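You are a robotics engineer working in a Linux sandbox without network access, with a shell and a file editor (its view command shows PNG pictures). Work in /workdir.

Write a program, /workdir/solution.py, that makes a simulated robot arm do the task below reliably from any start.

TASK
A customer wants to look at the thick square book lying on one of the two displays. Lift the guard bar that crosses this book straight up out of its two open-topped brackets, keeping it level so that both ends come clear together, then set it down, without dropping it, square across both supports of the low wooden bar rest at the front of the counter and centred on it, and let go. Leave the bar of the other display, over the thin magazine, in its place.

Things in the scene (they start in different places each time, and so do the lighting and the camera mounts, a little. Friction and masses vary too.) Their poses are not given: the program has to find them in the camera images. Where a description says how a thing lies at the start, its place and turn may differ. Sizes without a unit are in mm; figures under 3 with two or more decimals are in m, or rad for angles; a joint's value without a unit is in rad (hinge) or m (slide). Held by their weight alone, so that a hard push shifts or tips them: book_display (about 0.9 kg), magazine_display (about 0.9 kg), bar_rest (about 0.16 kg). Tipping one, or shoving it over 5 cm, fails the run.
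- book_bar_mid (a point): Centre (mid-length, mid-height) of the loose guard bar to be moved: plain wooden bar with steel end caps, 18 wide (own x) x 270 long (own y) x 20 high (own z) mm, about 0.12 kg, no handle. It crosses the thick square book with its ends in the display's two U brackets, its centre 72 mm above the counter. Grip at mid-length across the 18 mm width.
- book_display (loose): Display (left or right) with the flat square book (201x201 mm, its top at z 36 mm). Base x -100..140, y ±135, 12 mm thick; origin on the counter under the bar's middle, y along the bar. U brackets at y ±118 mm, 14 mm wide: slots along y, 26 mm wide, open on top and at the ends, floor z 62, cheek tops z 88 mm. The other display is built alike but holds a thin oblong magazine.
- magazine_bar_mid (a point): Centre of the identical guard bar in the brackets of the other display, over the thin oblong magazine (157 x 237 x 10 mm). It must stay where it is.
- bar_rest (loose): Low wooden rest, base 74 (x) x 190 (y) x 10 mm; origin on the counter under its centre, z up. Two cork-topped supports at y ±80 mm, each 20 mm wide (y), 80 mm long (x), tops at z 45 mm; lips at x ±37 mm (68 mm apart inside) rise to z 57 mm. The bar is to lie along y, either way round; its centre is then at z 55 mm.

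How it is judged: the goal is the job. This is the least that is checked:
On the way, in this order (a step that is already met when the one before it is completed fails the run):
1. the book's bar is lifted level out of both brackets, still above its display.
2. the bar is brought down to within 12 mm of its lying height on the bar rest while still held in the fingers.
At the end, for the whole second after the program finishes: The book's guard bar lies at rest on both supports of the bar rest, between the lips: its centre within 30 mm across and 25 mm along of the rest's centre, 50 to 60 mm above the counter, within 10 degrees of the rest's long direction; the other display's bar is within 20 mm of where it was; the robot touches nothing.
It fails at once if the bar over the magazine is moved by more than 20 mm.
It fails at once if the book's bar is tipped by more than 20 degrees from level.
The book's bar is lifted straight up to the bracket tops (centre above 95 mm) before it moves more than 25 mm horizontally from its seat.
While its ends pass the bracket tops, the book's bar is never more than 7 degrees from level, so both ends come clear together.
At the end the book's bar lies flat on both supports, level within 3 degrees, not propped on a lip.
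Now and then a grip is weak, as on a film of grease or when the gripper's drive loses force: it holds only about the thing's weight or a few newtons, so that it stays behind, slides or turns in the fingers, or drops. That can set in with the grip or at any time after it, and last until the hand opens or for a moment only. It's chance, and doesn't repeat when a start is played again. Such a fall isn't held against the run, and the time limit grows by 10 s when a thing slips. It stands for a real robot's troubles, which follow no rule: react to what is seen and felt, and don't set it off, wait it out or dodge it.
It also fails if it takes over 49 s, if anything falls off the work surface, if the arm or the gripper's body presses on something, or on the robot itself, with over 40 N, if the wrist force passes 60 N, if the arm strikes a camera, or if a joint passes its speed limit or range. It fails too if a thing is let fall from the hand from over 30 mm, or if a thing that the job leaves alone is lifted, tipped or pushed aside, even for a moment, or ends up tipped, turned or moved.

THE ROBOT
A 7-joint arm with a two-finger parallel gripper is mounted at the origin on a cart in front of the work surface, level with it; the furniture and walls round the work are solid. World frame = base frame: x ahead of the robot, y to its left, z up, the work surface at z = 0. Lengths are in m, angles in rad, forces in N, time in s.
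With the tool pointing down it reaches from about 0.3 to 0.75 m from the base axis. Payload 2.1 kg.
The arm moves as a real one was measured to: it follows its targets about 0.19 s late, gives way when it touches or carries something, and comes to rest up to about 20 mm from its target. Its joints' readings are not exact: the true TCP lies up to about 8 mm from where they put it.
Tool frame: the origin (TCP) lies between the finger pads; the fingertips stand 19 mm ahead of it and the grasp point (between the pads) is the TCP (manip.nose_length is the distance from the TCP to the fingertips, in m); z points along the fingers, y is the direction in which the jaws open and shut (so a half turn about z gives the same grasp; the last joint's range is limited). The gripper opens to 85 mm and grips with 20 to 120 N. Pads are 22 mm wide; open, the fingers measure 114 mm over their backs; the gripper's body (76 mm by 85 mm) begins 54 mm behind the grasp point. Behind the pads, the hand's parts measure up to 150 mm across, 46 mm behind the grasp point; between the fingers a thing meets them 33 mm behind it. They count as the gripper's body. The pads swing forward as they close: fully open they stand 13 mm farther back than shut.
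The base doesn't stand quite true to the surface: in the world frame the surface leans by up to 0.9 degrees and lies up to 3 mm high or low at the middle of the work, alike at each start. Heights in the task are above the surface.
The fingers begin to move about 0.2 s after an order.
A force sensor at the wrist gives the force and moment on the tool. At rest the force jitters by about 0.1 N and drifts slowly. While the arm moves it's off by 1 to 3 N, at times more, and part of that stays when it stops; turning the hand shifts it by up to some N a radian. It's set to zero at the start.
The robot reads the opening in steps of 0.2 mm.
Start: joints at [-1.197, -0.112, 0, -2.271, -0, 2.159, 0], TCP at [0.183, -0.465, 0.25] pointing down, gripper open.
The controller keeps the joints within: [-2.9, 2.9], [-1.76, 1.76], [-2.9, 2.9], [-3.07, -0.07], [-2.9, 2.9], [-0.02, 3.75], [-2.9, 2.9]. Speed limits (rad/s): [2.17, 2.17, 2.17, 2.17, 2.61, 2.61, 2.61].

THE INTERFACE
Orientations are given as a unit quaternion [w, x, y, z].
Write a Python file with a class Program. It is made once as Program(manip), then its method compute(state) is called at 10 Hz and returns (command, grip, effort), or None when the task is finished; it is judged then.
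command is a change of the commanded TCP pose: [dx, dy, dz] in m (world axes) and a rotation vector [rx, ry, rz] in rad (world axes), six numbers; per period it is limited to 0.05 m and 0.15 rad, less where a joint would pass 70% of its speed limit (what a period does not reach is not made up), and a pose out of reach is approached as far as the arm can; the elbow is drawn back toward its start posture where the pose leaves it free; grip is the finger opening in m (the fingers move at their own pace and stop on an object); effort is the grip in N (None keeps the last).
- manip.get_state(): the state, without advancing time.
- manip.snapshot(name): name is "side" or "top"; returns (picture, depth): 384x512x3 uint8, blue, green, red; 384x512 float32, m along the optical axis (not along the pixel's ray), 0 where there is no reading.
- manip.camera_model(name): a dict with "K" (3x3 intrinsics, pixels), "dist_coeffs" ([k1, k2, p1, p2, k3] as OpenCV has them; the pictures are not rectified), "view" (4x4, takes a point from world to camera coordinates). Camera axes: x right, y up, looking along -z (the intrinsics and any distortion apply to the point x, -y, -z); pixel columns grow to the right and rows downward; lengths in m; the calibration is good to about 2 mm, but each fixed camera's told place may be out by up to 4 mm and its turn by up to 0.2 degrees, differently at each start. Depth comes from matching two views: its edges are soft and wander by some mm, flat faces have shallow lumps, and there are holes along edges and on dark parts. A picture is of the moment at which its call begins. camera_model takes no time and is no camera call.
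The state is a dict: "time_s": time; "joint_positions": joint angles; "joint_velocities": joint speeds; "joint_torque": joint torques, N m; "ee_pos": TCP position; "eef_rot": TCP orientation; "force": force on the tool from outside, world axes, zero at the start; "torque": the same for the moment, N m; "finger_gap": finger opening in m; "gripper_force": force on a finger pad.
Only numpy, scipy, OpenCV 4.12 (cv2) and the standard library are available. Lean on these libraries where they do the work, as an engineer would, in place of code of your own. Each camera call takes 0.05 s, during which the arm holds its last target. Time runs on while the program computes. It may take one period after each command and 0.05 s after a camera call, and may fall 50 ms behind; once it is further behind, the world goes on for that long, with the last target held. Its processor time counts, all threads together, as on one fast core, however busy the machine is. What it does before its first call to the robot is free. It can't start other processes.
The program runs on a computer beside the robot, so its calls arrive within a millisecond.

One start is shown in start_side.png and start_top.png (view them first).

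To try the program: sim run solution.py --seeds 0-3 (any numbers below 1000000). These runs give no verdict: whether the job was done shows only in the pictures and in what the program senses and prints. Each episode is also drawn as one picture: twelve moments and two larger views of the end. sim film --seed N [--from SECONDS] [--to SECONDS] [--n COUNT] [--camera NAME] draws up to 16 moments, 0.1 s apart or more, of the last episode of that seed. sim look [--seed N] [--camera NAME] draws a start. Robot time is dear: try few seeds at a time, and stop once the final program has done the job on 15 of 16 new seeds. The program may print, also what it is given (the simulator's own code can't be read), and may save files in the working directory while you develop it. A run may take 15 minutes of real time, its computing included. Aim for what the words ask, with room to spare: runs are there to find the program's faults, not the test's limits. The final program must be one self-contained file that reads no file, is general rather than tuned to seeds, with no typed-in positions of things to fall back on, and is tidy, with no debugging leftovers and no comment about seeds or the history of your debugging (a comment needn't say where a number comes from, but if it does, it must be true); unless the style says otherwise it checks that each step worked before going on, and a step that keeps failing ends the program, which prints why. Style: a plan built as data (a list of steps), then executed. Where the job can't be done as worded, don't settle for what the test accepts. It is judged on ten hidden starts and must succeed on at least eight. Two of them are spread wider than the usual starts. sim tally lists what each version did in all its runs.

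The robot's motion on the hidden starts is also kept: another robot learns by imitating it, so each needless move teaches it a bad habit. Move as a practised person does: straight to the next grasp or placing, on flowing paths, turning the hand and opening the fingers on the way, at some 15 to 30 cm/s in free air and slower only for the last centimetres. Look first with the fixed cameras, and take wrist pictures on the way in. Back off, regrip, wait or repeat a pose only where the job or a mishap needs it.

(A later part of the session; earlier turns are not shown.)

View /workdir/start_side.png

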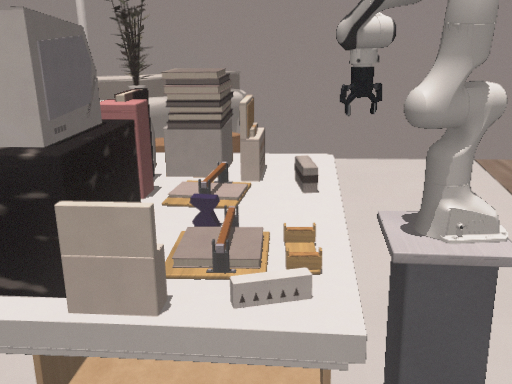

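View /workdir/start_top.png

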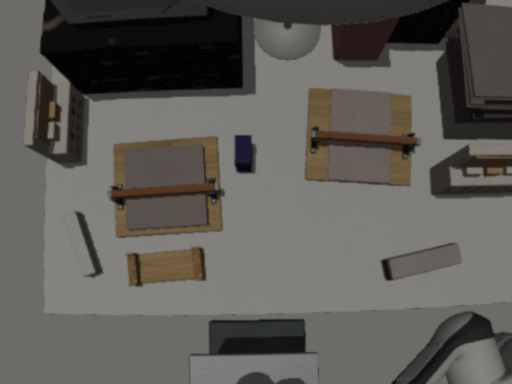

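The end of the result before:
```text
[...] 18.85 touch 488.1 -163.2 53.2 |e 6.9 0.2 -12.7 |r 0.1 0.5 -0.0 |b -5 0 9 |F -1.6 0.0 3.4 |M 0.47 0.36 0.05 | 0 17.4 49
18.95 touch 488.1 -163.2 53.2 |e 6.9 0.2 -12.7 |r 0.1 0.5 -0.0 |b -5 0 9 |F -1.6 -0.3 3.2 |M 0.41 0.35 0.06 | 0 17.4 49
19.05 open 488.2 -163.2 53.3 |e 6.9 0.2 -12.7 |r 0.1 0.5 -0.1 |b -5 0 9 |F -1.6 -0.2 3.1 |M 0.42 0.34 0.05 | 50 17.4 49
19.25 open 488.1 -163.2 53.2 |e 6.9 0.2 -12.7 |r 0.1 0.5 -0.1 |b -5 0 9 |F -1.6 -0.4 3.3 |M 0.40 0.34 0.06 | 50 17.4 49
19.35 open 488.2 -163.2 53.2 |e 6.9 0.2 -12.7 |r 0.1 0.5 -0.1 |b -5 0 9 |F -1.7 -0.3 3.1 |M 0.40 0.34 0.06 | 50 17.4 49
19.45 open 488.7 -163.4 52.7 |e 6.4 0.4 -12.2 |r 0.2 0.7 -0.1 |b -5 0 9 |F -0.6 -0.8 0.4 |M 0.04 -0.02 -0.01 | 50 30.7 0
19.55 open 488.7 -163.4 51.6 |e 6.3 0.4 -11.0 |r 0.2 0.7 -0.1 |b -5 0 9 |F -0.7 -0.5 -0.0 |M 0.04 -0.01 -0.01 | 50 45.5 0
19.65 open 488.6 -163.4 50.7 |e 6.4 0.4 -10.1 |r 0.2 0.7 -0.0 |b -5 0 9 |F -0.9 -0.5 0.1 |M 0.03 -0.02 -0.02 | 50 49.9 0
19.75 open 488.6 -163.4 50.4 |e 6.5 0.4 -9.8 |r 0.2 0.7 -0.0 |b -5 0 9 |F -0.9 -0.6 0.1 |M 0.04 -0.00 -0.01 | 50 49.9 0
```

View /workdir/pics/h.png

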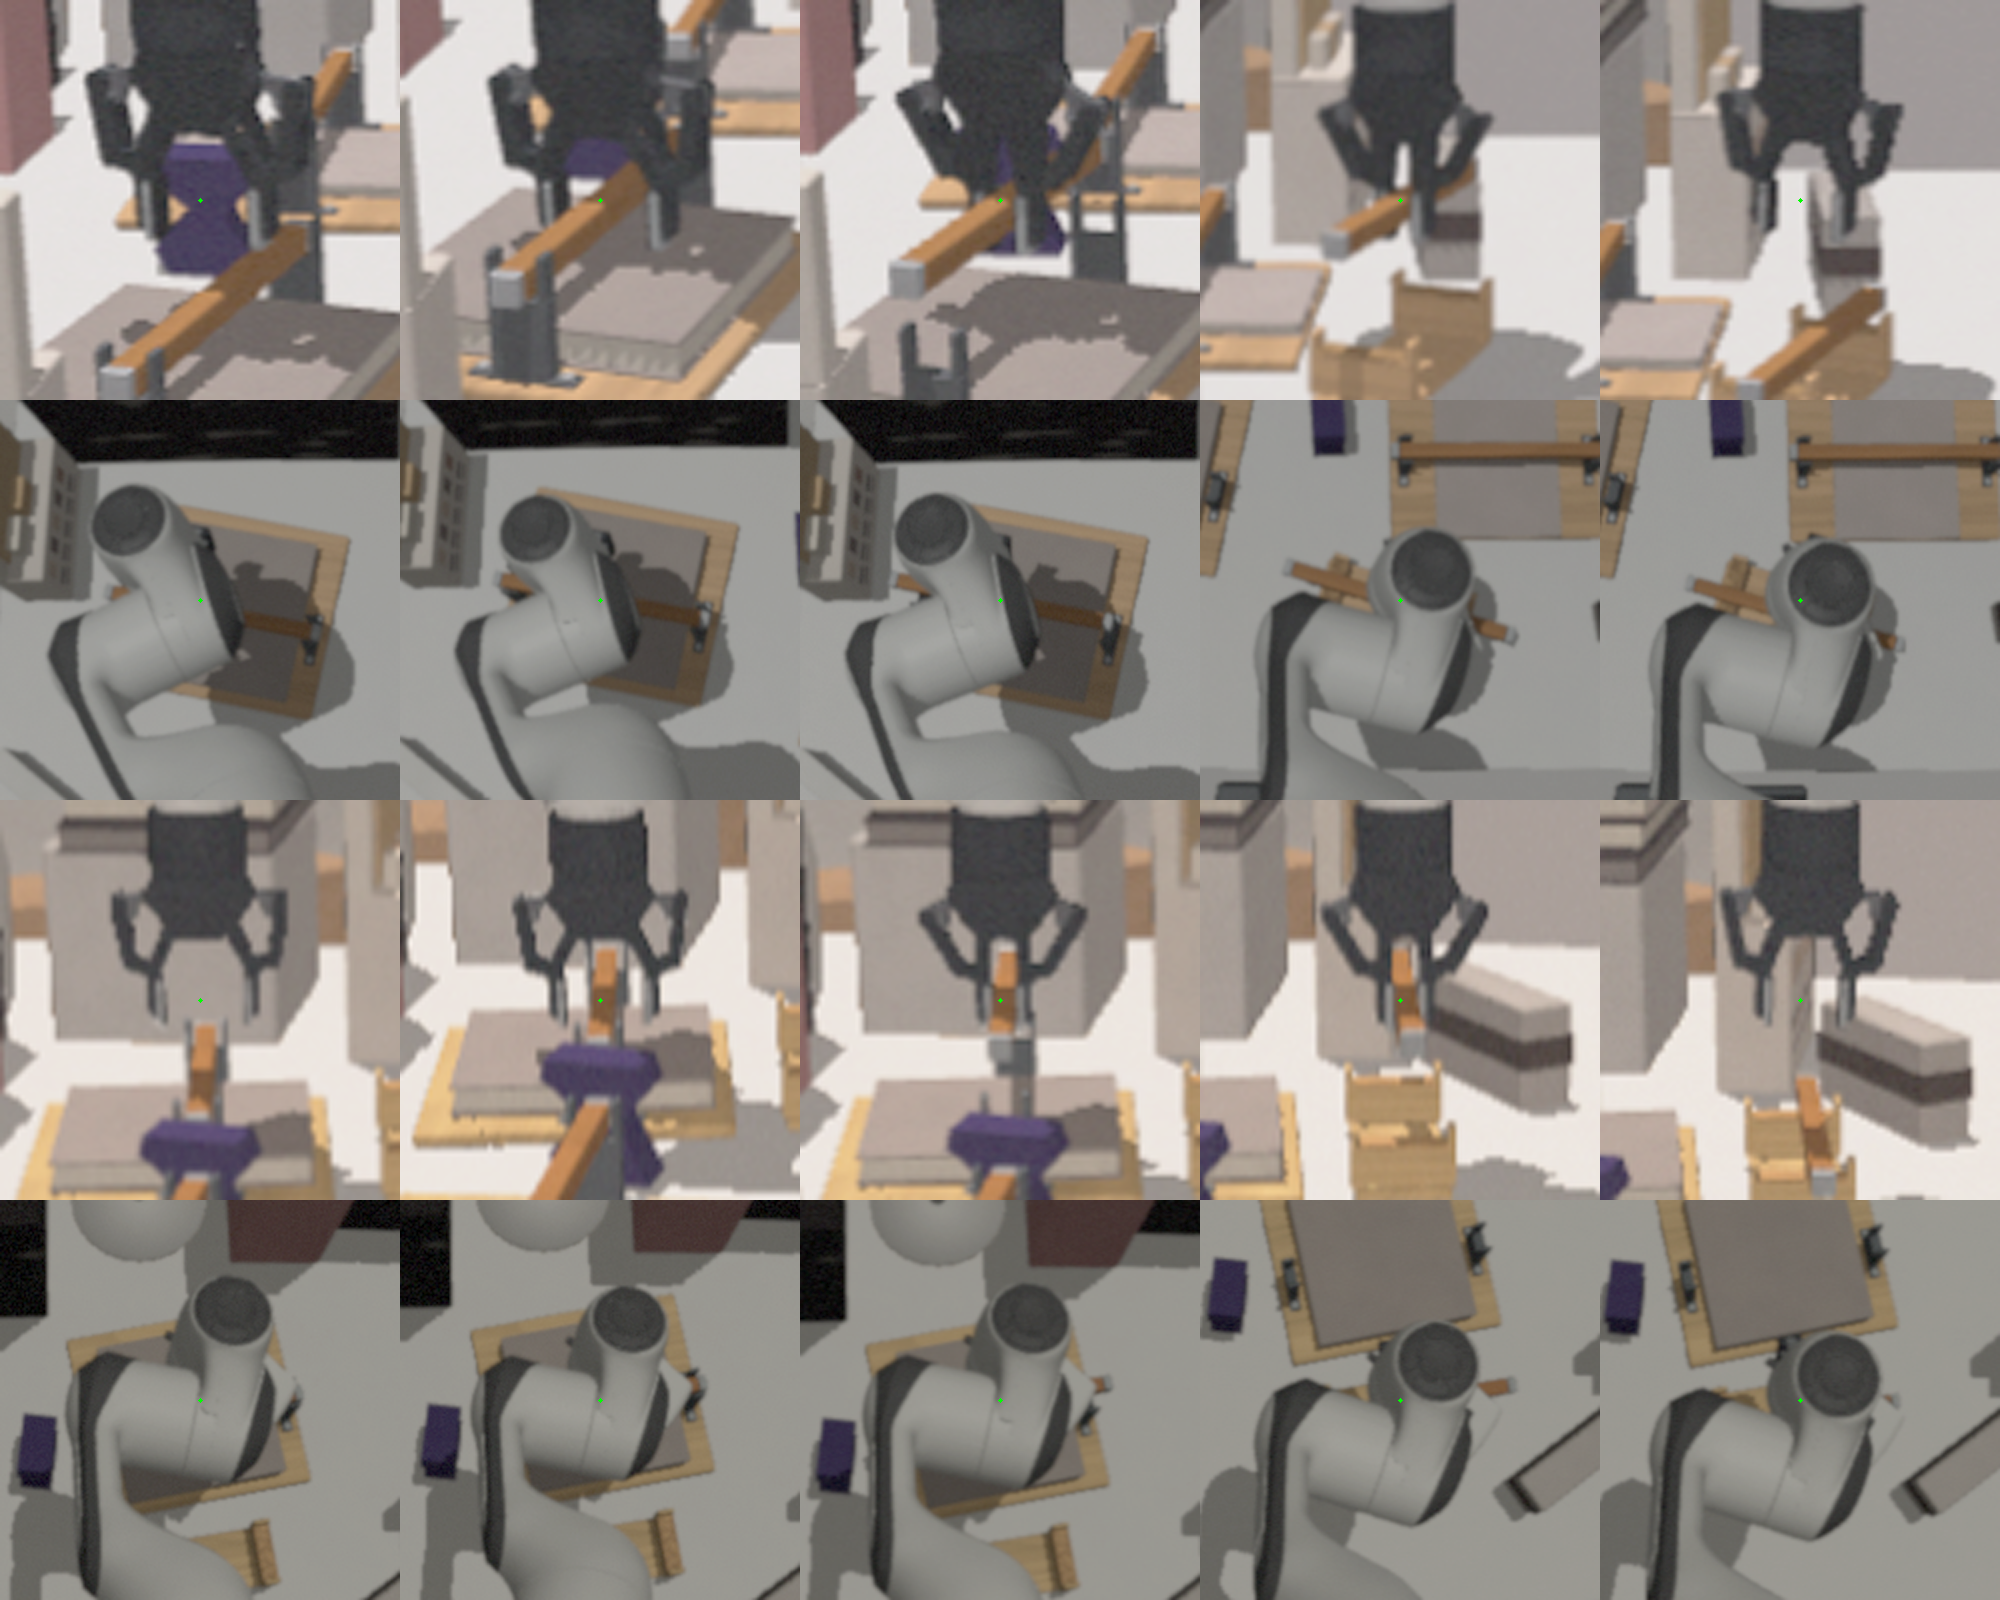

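```bash
cd /workdir; cat > idn.py <<'E'
import pickle,numpy as np,sys
from scipy.spatial.transform import Rotation as Ro
from scipy.optimize import least_squares
np.set_printoptions(precision=4,suppress=True,linewidth=160)
H=np.pi/2
DH=[(0,.333,0),(0,0,-H),(0,.316,H),(.0825,0,H),(-.0825,.384,-H),(0,0,H),(.088,0,H)]
def fk(q):
    T=np.eye(4);o=[];z=[]
    for (a,d,al),t in zip(DH,q):
        c,s,ca,sa=np.cos(t),np.sin(t),np.cos(al),np.sin(al)
        T=T@np.array([[c,-s,0,a],[s*ca,c*ca,-sa,-sa*d],[s*sa,c*sa,ca,ca*d],[0,0,0,1]]);o.append(T[:3,3]);z.append(T[:3,2])
    return T,np.array(o),np.array(z)
runs=[]
for f in('e615','e675'):
    L=pickle.load(open(f'data/{f}.pkl','rb'))['log']; rows=[]
    for k in range(2,len(L)):
        st=L[k][1];q=st['joint_positions'];T,o,z=fk(q);p=st['ee_pos'];R=Ro.from_quat(st['eef_rot'],scalar_first=True)
        if k%80==2: print(np.linalg.inv(T)@np.r_[p,1],q)
        J=np.r_[np.cross(z,p-o).T,z.T];E=[]
        for j in(1,2):
            _,s0,pr,er,b,_=L[k-j]; cR=Ro.from_rotvec(b[3:])*Ro.from_rotvec(er)*Ro.from_quat(s0['eef_rot'],scalar_first=True)
            E.append(np.r_[pr+b[:3]-p,(cR*R.inv()).as_rotvec()])
        rows.append((q,st['joint_velocities'],J,E[0],-1.3*(st['gripper_force']>10),st['time_s'],E[1]))
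    runs.append([np.array(x) for x in zip(*rows)])
W=np.r_[1,1,1,.3,.3,.3]*1e3
def res(x,rs):
    out=[]
    for q,v,J,E,w,t,E2 in rs:
        s=np.zeros(7);S=[s]
        for dq in np.diff(q,axis=0):
            s=s+(np.sign(dq)-s)*(1-np.exp(-abs(dq)/np.exp(x[21:28])));S.append(s)
        a=np.gradient(v,t,axis=0)
        d=x[:7]*np.array(S)+x[7:14]*v+x[14:21]+x[28:35]*a
        e=np.einsum('kij,kj->ki',J,d); e[:,2]+=x[35]*w
        out.append(((e-E)*W).ravel())
    return np.concatenate(out+[(x-x0)*np.r_[[300]*7,[30]*7,[300]*7,[1]*7,[100]*7,0]])
x0=np.r_[[.005]*7,[.15]*7,[0]*7,[-6]*7,[0]*7,0]
for rs in([runs[0]],[runs[1]],runs):
    r=least_squares(res,x0,args=(rs,),loss='soft_l1');x=r.x
    print('d',x[:7],'\nlag',x[7:14],'\nc',x[14:21],'\nw',np.exp(x[21:28]),'\nacc',x[28:],'rms',r.fun[:-36].reshape(-1,6).std(0))
E
python3 idn.py
```

```text
[ 0.     -0.      0.2614  1.    ] [-1.197  -0.105   0.     -2.2703 -0.      2.1593 -0.    ]
[-0.      0.      0.2614  1.    ] [ 0.3002  0.5937  0.0767 -1.7809 -0.0614  2.3718  2.1735]
[-0.      0.      0.2614  1.    ] [-0.1126  0.0617 -0.1083 -2.5526  0.0144  2.6273  1.6204]
[-0.     -0.      0.2614  1.    ] [-1.197  -0.105   0.     -2.2703 -0.      2.1594  0.    ]
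[-0.     -0.      0.2614  1.    ] [-0.268   0.6946  0.0439 -1.5945 -0.0368  2.2891  1.1799]
[-0.     -0.      0.2614  1.    ] [-0.2983  0.1868 -0.0211 -2.3573  0.0097  2.5528  1.0924]
d [ 0.      0.0033 -0.0007  0.0012  0.0076  0.0202  0.0207] 
lag [0.1798 0.2568 0.1901 0.2449 0.1808 0.2744 0.1852] 
c [-0.0096 -0.0118  0.0082 -0.0116  0.0094  0.0023 -0.0073] 
w [0.0024 0.0009 0.0027 0.0119 0.0079 0.0566 0.0009] 
acc [ 0.0129  0.0234  0.0147  0.0194  0.0039  0.0263  0.0109 -0.0015] rms [3.1449 1.8983 3.1747 2.8641 2.2963 1.7847]
d [0.002  0.0046 0.0027 0.0018 0.014  0.0155 0.0199] 
lag [0.1767 0.2539 0.1793 0.2601 0.3037 0.2735 0.2057] 
c [-0.0075 -0.0138  0.0071 -0.0103  0.0135 -0.0031 -0.0115] 
w [0.0011 0.0504 0.     0.0001 0.0726 0.     0.0001] 
acc [ 0.0188  0.0258  0.0152  0.0173  0.0285  0.0201  0.0135 -0.0021] rms [3.7122 1.0002 3.3263 1.7536 2.4815 1.7378]
d [ 0.0016  0.0029  0.0012 -0.0014  0.0083  0.0126  0.0198] 
lag [0.1742 0.2557 0.1838 0.2568 0.1754 0.2828 0.1884] 
c [-0.0107 -0.014   0.0099 -0.0124  0.0096  0.0027 -0.0086] 
w [0.0002 0.0017 0.0001 0.0154 0.0077 0.0155 0.0001] 
acc [ 0.0146  0.0234  0.0153  0.0179  0.0062  0.0249  0.0132 -0.0013] rms [3.9687 1.707  3.2679 2.5054 2.837  1.7206]
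```

```bash
cd /workdir; sed -n '1,/^    runs.append/p' idn.py > idn2.py; cat >> idn2.py <<'E'
for q,v,J,E,w,t,E2 in runs[:1]:
  for k in range(0,len(t),2):
    Jr=J[k][:,[0,1,3,4,5,6]]; d=np.linalg.solve(Jr,E[k]); vv=np.linalg.solve(Jr,J[k]@v[k])
    print('%.2f'%t[k],np.int32((d-.18*vv)*1e3),np.int32(vv*1e3))
E
python3 idn2.py | tr -s ' '
```

```text
[ 0. -0. 0.2614 1. ] [-1.197 -0.105 0. -2.2703 -0. 2.1593 -0. ]
[-0. 0. 0.2614 1. ] [ 0.3002 0.5937 0.0767 -1.7809 -0.0614 2.3718 2.1735]
[-0. 0. 0.2614 1. ] [-0.1126 0.0617 -0.1083 -2.5526 0.0144 2.6273 1.6204]
[-0. -0. 0.2614 1. ] [-1.197 -0.105 0. -2.2703 -0. 2.1594 0. ]
[-0. -0. 0.2614 1. ] [-0.268 0.6946 0.0439 -1.5945 -0.0368 2.2891 1.1799]
[-0. -0. 0.2614 1. ] [-0.2983 0.1868 -0.0211 -2.3573 0.0097 2.5528 1.0924]
0.35 [ 9 -10 -12 0 1 14] [ 0 0 0 0 -1 0]
0.55 [ 21 -41 -39 0 6 47] [ 66 0 -34 -2 0 50]
0.75 [ 14 -61 -54 7 12 34] [ 211 -104 -149 -16 0 291]
0.95 [ 8 -57 -55 9 17 30] [ 318 -237 -252 17 2 424]
1.15 [ 7 -53 -53 8 19 29] [ 415 -295 -297 42 1 543]
1.35 [ 5 -50 -49 8 18 27] [ 526 -290 -290 60 4 667]
1.55 [ 3 -47 -43 10 15 24] [ 636 -244 -241 63 8 794]
1.75 [ 3 -39 -36 12 14 22] [ 725 -154 -155 46 13 914]
1.95 [ 3 -28 -28 16 19 19] [ 774 -16 -39 -1 21 1017]
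2.15 [ 3 5 4 17 10 21] [ 780 60 -6 -75 106 1082]
2.35 [ 0 46 32 17 6 22] [ 748 223 136 -195 129 1146]
2.55 [ 0 55 36 -24 9 38] [ 655 465 318 -201 131 1110]
2.75 [ 1 58 37 -9 11 33] [ 557 619 444 -478 93 1150]
2.95 [ 1 60 39 -11 11 34] [ 480 694 532 -555 25 1083]
3.15 [ -1 55 40 -21 -1 30] [ 433 715 579 -518 0 933]
3.35 [ 1 47 43 -31 -22 32] [ 350 678 574 -433 -6 619]
3.55 [ 4 33 40 -29 -33 33] [ 271 609 532 -345 -26 415]
3.75 [ 1 18 29 -24 -25 28] [ 197 500 436 -256 -33 278]
3.95 [ -1 2 13 -18 -7 24] [ 102 352 267 -165 -25 154]
4.15 [ 1 -6 9 1 6 17] [ 20 172 102 -137 -22 84]
4.35 [ 2 0 9 21 8 5] [ 2 28 31 -105 -16 66]
4.55 [ 0 -4 2 17 11 -5] [ 9 25 32 -21 -15 59]
4.75 [ -1 -8 0 17 13 -16] [ 9 21 20 -10 -13 53]
4.95 [ -2 -12 -4 23 18 -28] [ 5 18 18 -5 -9 49]
5.15 [ -3 -19 -11 21 15 -32] [ 3 12 27 34 25 -13]
5.35 [ -2 -23 -16 19 15 -29] [ -6 -2 12 35 21 -50]
5.55 [ -2 -23 -20 20 18 -27] [ -3 -20 0 18 1 -41]
5.75 [ -3 -25 -26 21 21 -28] [ 0 -13 2 3 -5 -17]
6.05 [ -3 -19 -31 21 33 -28] [-1 5 0 -9 0 2]
6.25 [ -3 0 -23 19 39 -28] [ -3 9 -64 -26 85 17]
6.45 [ -2 1 -13 20 32 -29] [ -5 101 -66 -40 164 29]
6.65 [ -2 -9 -14 22 24 -30] [ -5 153 -22 -39 166 23]
6.85 [ -1 -17 -16 23 20 -30] [ -2 107 2 -23 97 12]
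7.05 [ -2 -11 -16 22 25 -30] [ 1 13 0 0 12 2]
7.25 [ -2 -10 -15 21 25 -30] [2 1 0 0 2 0]
7.45 [ -2 -4 -14 21 29 -30] [1 2 1 1 0 3]
7.65 [ -2 -1 -12 21 29 -30] [ 1 16 0 1 11 2]
7.85 [ -1 -3 -10 22 26 -30] [ 0 30 2 1 22 1]
8.05 [ -1 -3 -8 22 24 -31] [ 0 19 0 0 13 2]
8.35 [ -1 -1 -6 23 24 -31] [ 0 0 0 -1 1 2]
8.55 [ -1 -2 -6 22 23 -31] [ 0 0 0 1 1 -1]
8.75 [ -1 -2 -6 23 23 -31] [ 0 0 0 -2 1 0]
8.95 [ -1 -2 -6 23 23 -31] [ 1 0 -1 0 1 0]
9.15 [ -1 -2 -6 22 23 -31] [-2 0 0 0 1 0]
9.35 [ -1 -3 -6 23 23 -31] [0 1 0 0 0 0]
9.55 [ -1 -3 -6 23 23 -31] [0 2 0 0 1 0]
9.75 [ -1 -3 -6 23 23 -31] [ 0 1 0 1 0 -1]
9.95 [ -1 -2 -6 24 22 -32] [ 0 -2 0 -3 -4 2]
10.15 [ 0 -3 -6 23 21 -31] [-1 0 0 0 0 0]
10.35 [ -1 -2 -7 23 22 -31] [ 0 0 1 0 -1 0]
10.55 [ 0 -3 -6 23 22 -31] [-2 0 0 -1 -1 0]
10.85 [ -1 -11 -7 24 13 -31] [ 0 0 2 0 1 -1]
11.05 [ 0 -30 -8 25 -5 -33] [-1 0 5 1 0 1]
11.25 [ -1 -38 -11 26 -30 -33] [ 1 -66 9 4 0 -2]
11.45 [ -1 -30 -9 26 -27 -33] [ 1 -129 9 5 -116 -4]
11.65 [ -1 -21 -6 26 -20 -33] [ 1 -122 9 3 -128 -2]
11.85 [ -1 -17 -3 25 -19 -33] [ 1 -68 3 3 -72 -1]
12.05 [ -1 -21 -2 25 -23 -33] [ 0 -6 -1 0 -9 0]
12.25 [ -1 -22 -2 25 -24 -33] [0 0 0 0 0 0]
12.55 [ -3 -26 -10 25 -20 -34] [ 0 0 1 1 0 -1]
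12.75 [-11 -60 -65 30 1 -42] [-39 -1 -5 -12 1 -22]
12.95 [-15 -77 -94 37 39 -48] [-116 -155 -251 -28 0 -73]
13.15 [-10 -76 -99 33 52 -42] [-221 -301 -463 -5 123 -172]
13.35 [ -3 -72 -90 33 47 -38] [-300 -362 -567 -7 186 -236]
13.55 [ -1 -66 -78 33 43 -37] [-355 -376 -575 -18 183 -280]
13.75 [ 0 -60 -66 34 39 -37] [-401 -354 -520 -32 152 -314]
13.95 [ 3 -52 -54 34 34 -36] [-426 -305 -428 -41 114 -329]
14.15 [ 4 -46 -44 29 30 -36] [-409 -238 -319 -29 76 -328]
14.35 [ 5 -40 -35 24 26 -31] [-344 -165 -215 -15 48 -315]
14.55 [ 6 -35 -29 21 22 -28] [-229 -98 -122 -4 27 -221]
14.75 [ 3 -33 -26 22 20 -30] [-77 -40 -47 0 11 -77]
14.95 [ -4 -36 -29 22 20 -39] [ 0 -3 -5 0 3 0]
15.15 [ -6 -37 -29 22 20 -38] [ 5 0 0 1 1 -1]
15.35 [ -6 -50 -39 13 21 -35] [ -6 -25 -20 2 21 -1]
15.55 [ -6 -45 -36 5 21 -31] [-12 -86 -54 2 16 -5]
15.75 [ -5 -37 -32 -1 22 -26] [ -9 -87 -56 0 7 -4]
16.05 [ -6 -30 -29 -6 24 -24] [ 0 -18 -18 -7 11 0]
16.25 [ -6 -8 -21 0 33 -29] [ 1 -1 -58 -1 83 1]
16.45 [ -5 14 -5 10 33 -35] [ 0 67 -90 0 185 -6]
16.65 [ -4 4 -3 20 25 -40] [ 2 200 -46 1 240 -10]
16.85 [ -4 -10 -7 28 17 -44] [ 4 207 -3 4 197 -10]
17.05 [ -4 -12 -7 30 17 -46] [ 2 98 0 7 88 -5]
17.25 [ -3 -1 -7 32 24 -47] [ 1 35 0 7 44 -6]
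17.45 [ -2 0 -7 34 25 -48] [-1 45 0 6 48 -6]
17.65 [ -3 -1 -7 35 25 -49] [ 2 57 2 7 54 -7]
17.85 [ -2 -1 -7 37 24 -50] [ 1 55 1 8 55 -6]
18.05 [ -2 0 -6 39 24 -51] [ 2 53 0 5 55 -6]
18.25 [ -2 0 -6 40 24 -53] [ 3 54 0 7 55 -7]
18.45 [ -2 0 -5 41 23 -54] [ 1 54 0 11 54 -7]
18.65 [ -1 0 -4 43 23 -55] [ 1 55 0 7 55 -7]
18.85 [ -1 10 -4 44 29 -55] [ 0 3 0 8 13 -8]
19.05 [ -1 11 -4 42 31 -54] [ 0 0 1 7 0 -4]
19.35 [ 0 10 -3 42 31 -53] [ 0 1 0 2 -1 -2]
19.55 [ -1 2 -3 41 21 -53] [ 1 24 0 4 21 -2]
19.75 [ -1 3 -3 40 22 -52] [ 0 1 0 5 3 -3]
19.95 [ -1 -5 -4 38 14 -51] [ 0 0 0 2 0 -1]
20.15 [ -3 -62 -10 28 -42 -44] [ -1 -29 0 0 0 0]
20.35 [ -5 -73 -20 14 -52 -33] [ -2 -302 31 0 -319 0]
20.55 [ -6 -42 -20 1 -25 -23] [ -3 -470 53 0 -504 -1]
20.75 [ -6 -12 -9 -3 -11 -18] [ -3 -393 41 0 -409 0]
20.95 [ -5 2 0 -2 -10 -18] [ -3 -176 0 -1 -156 1]
```

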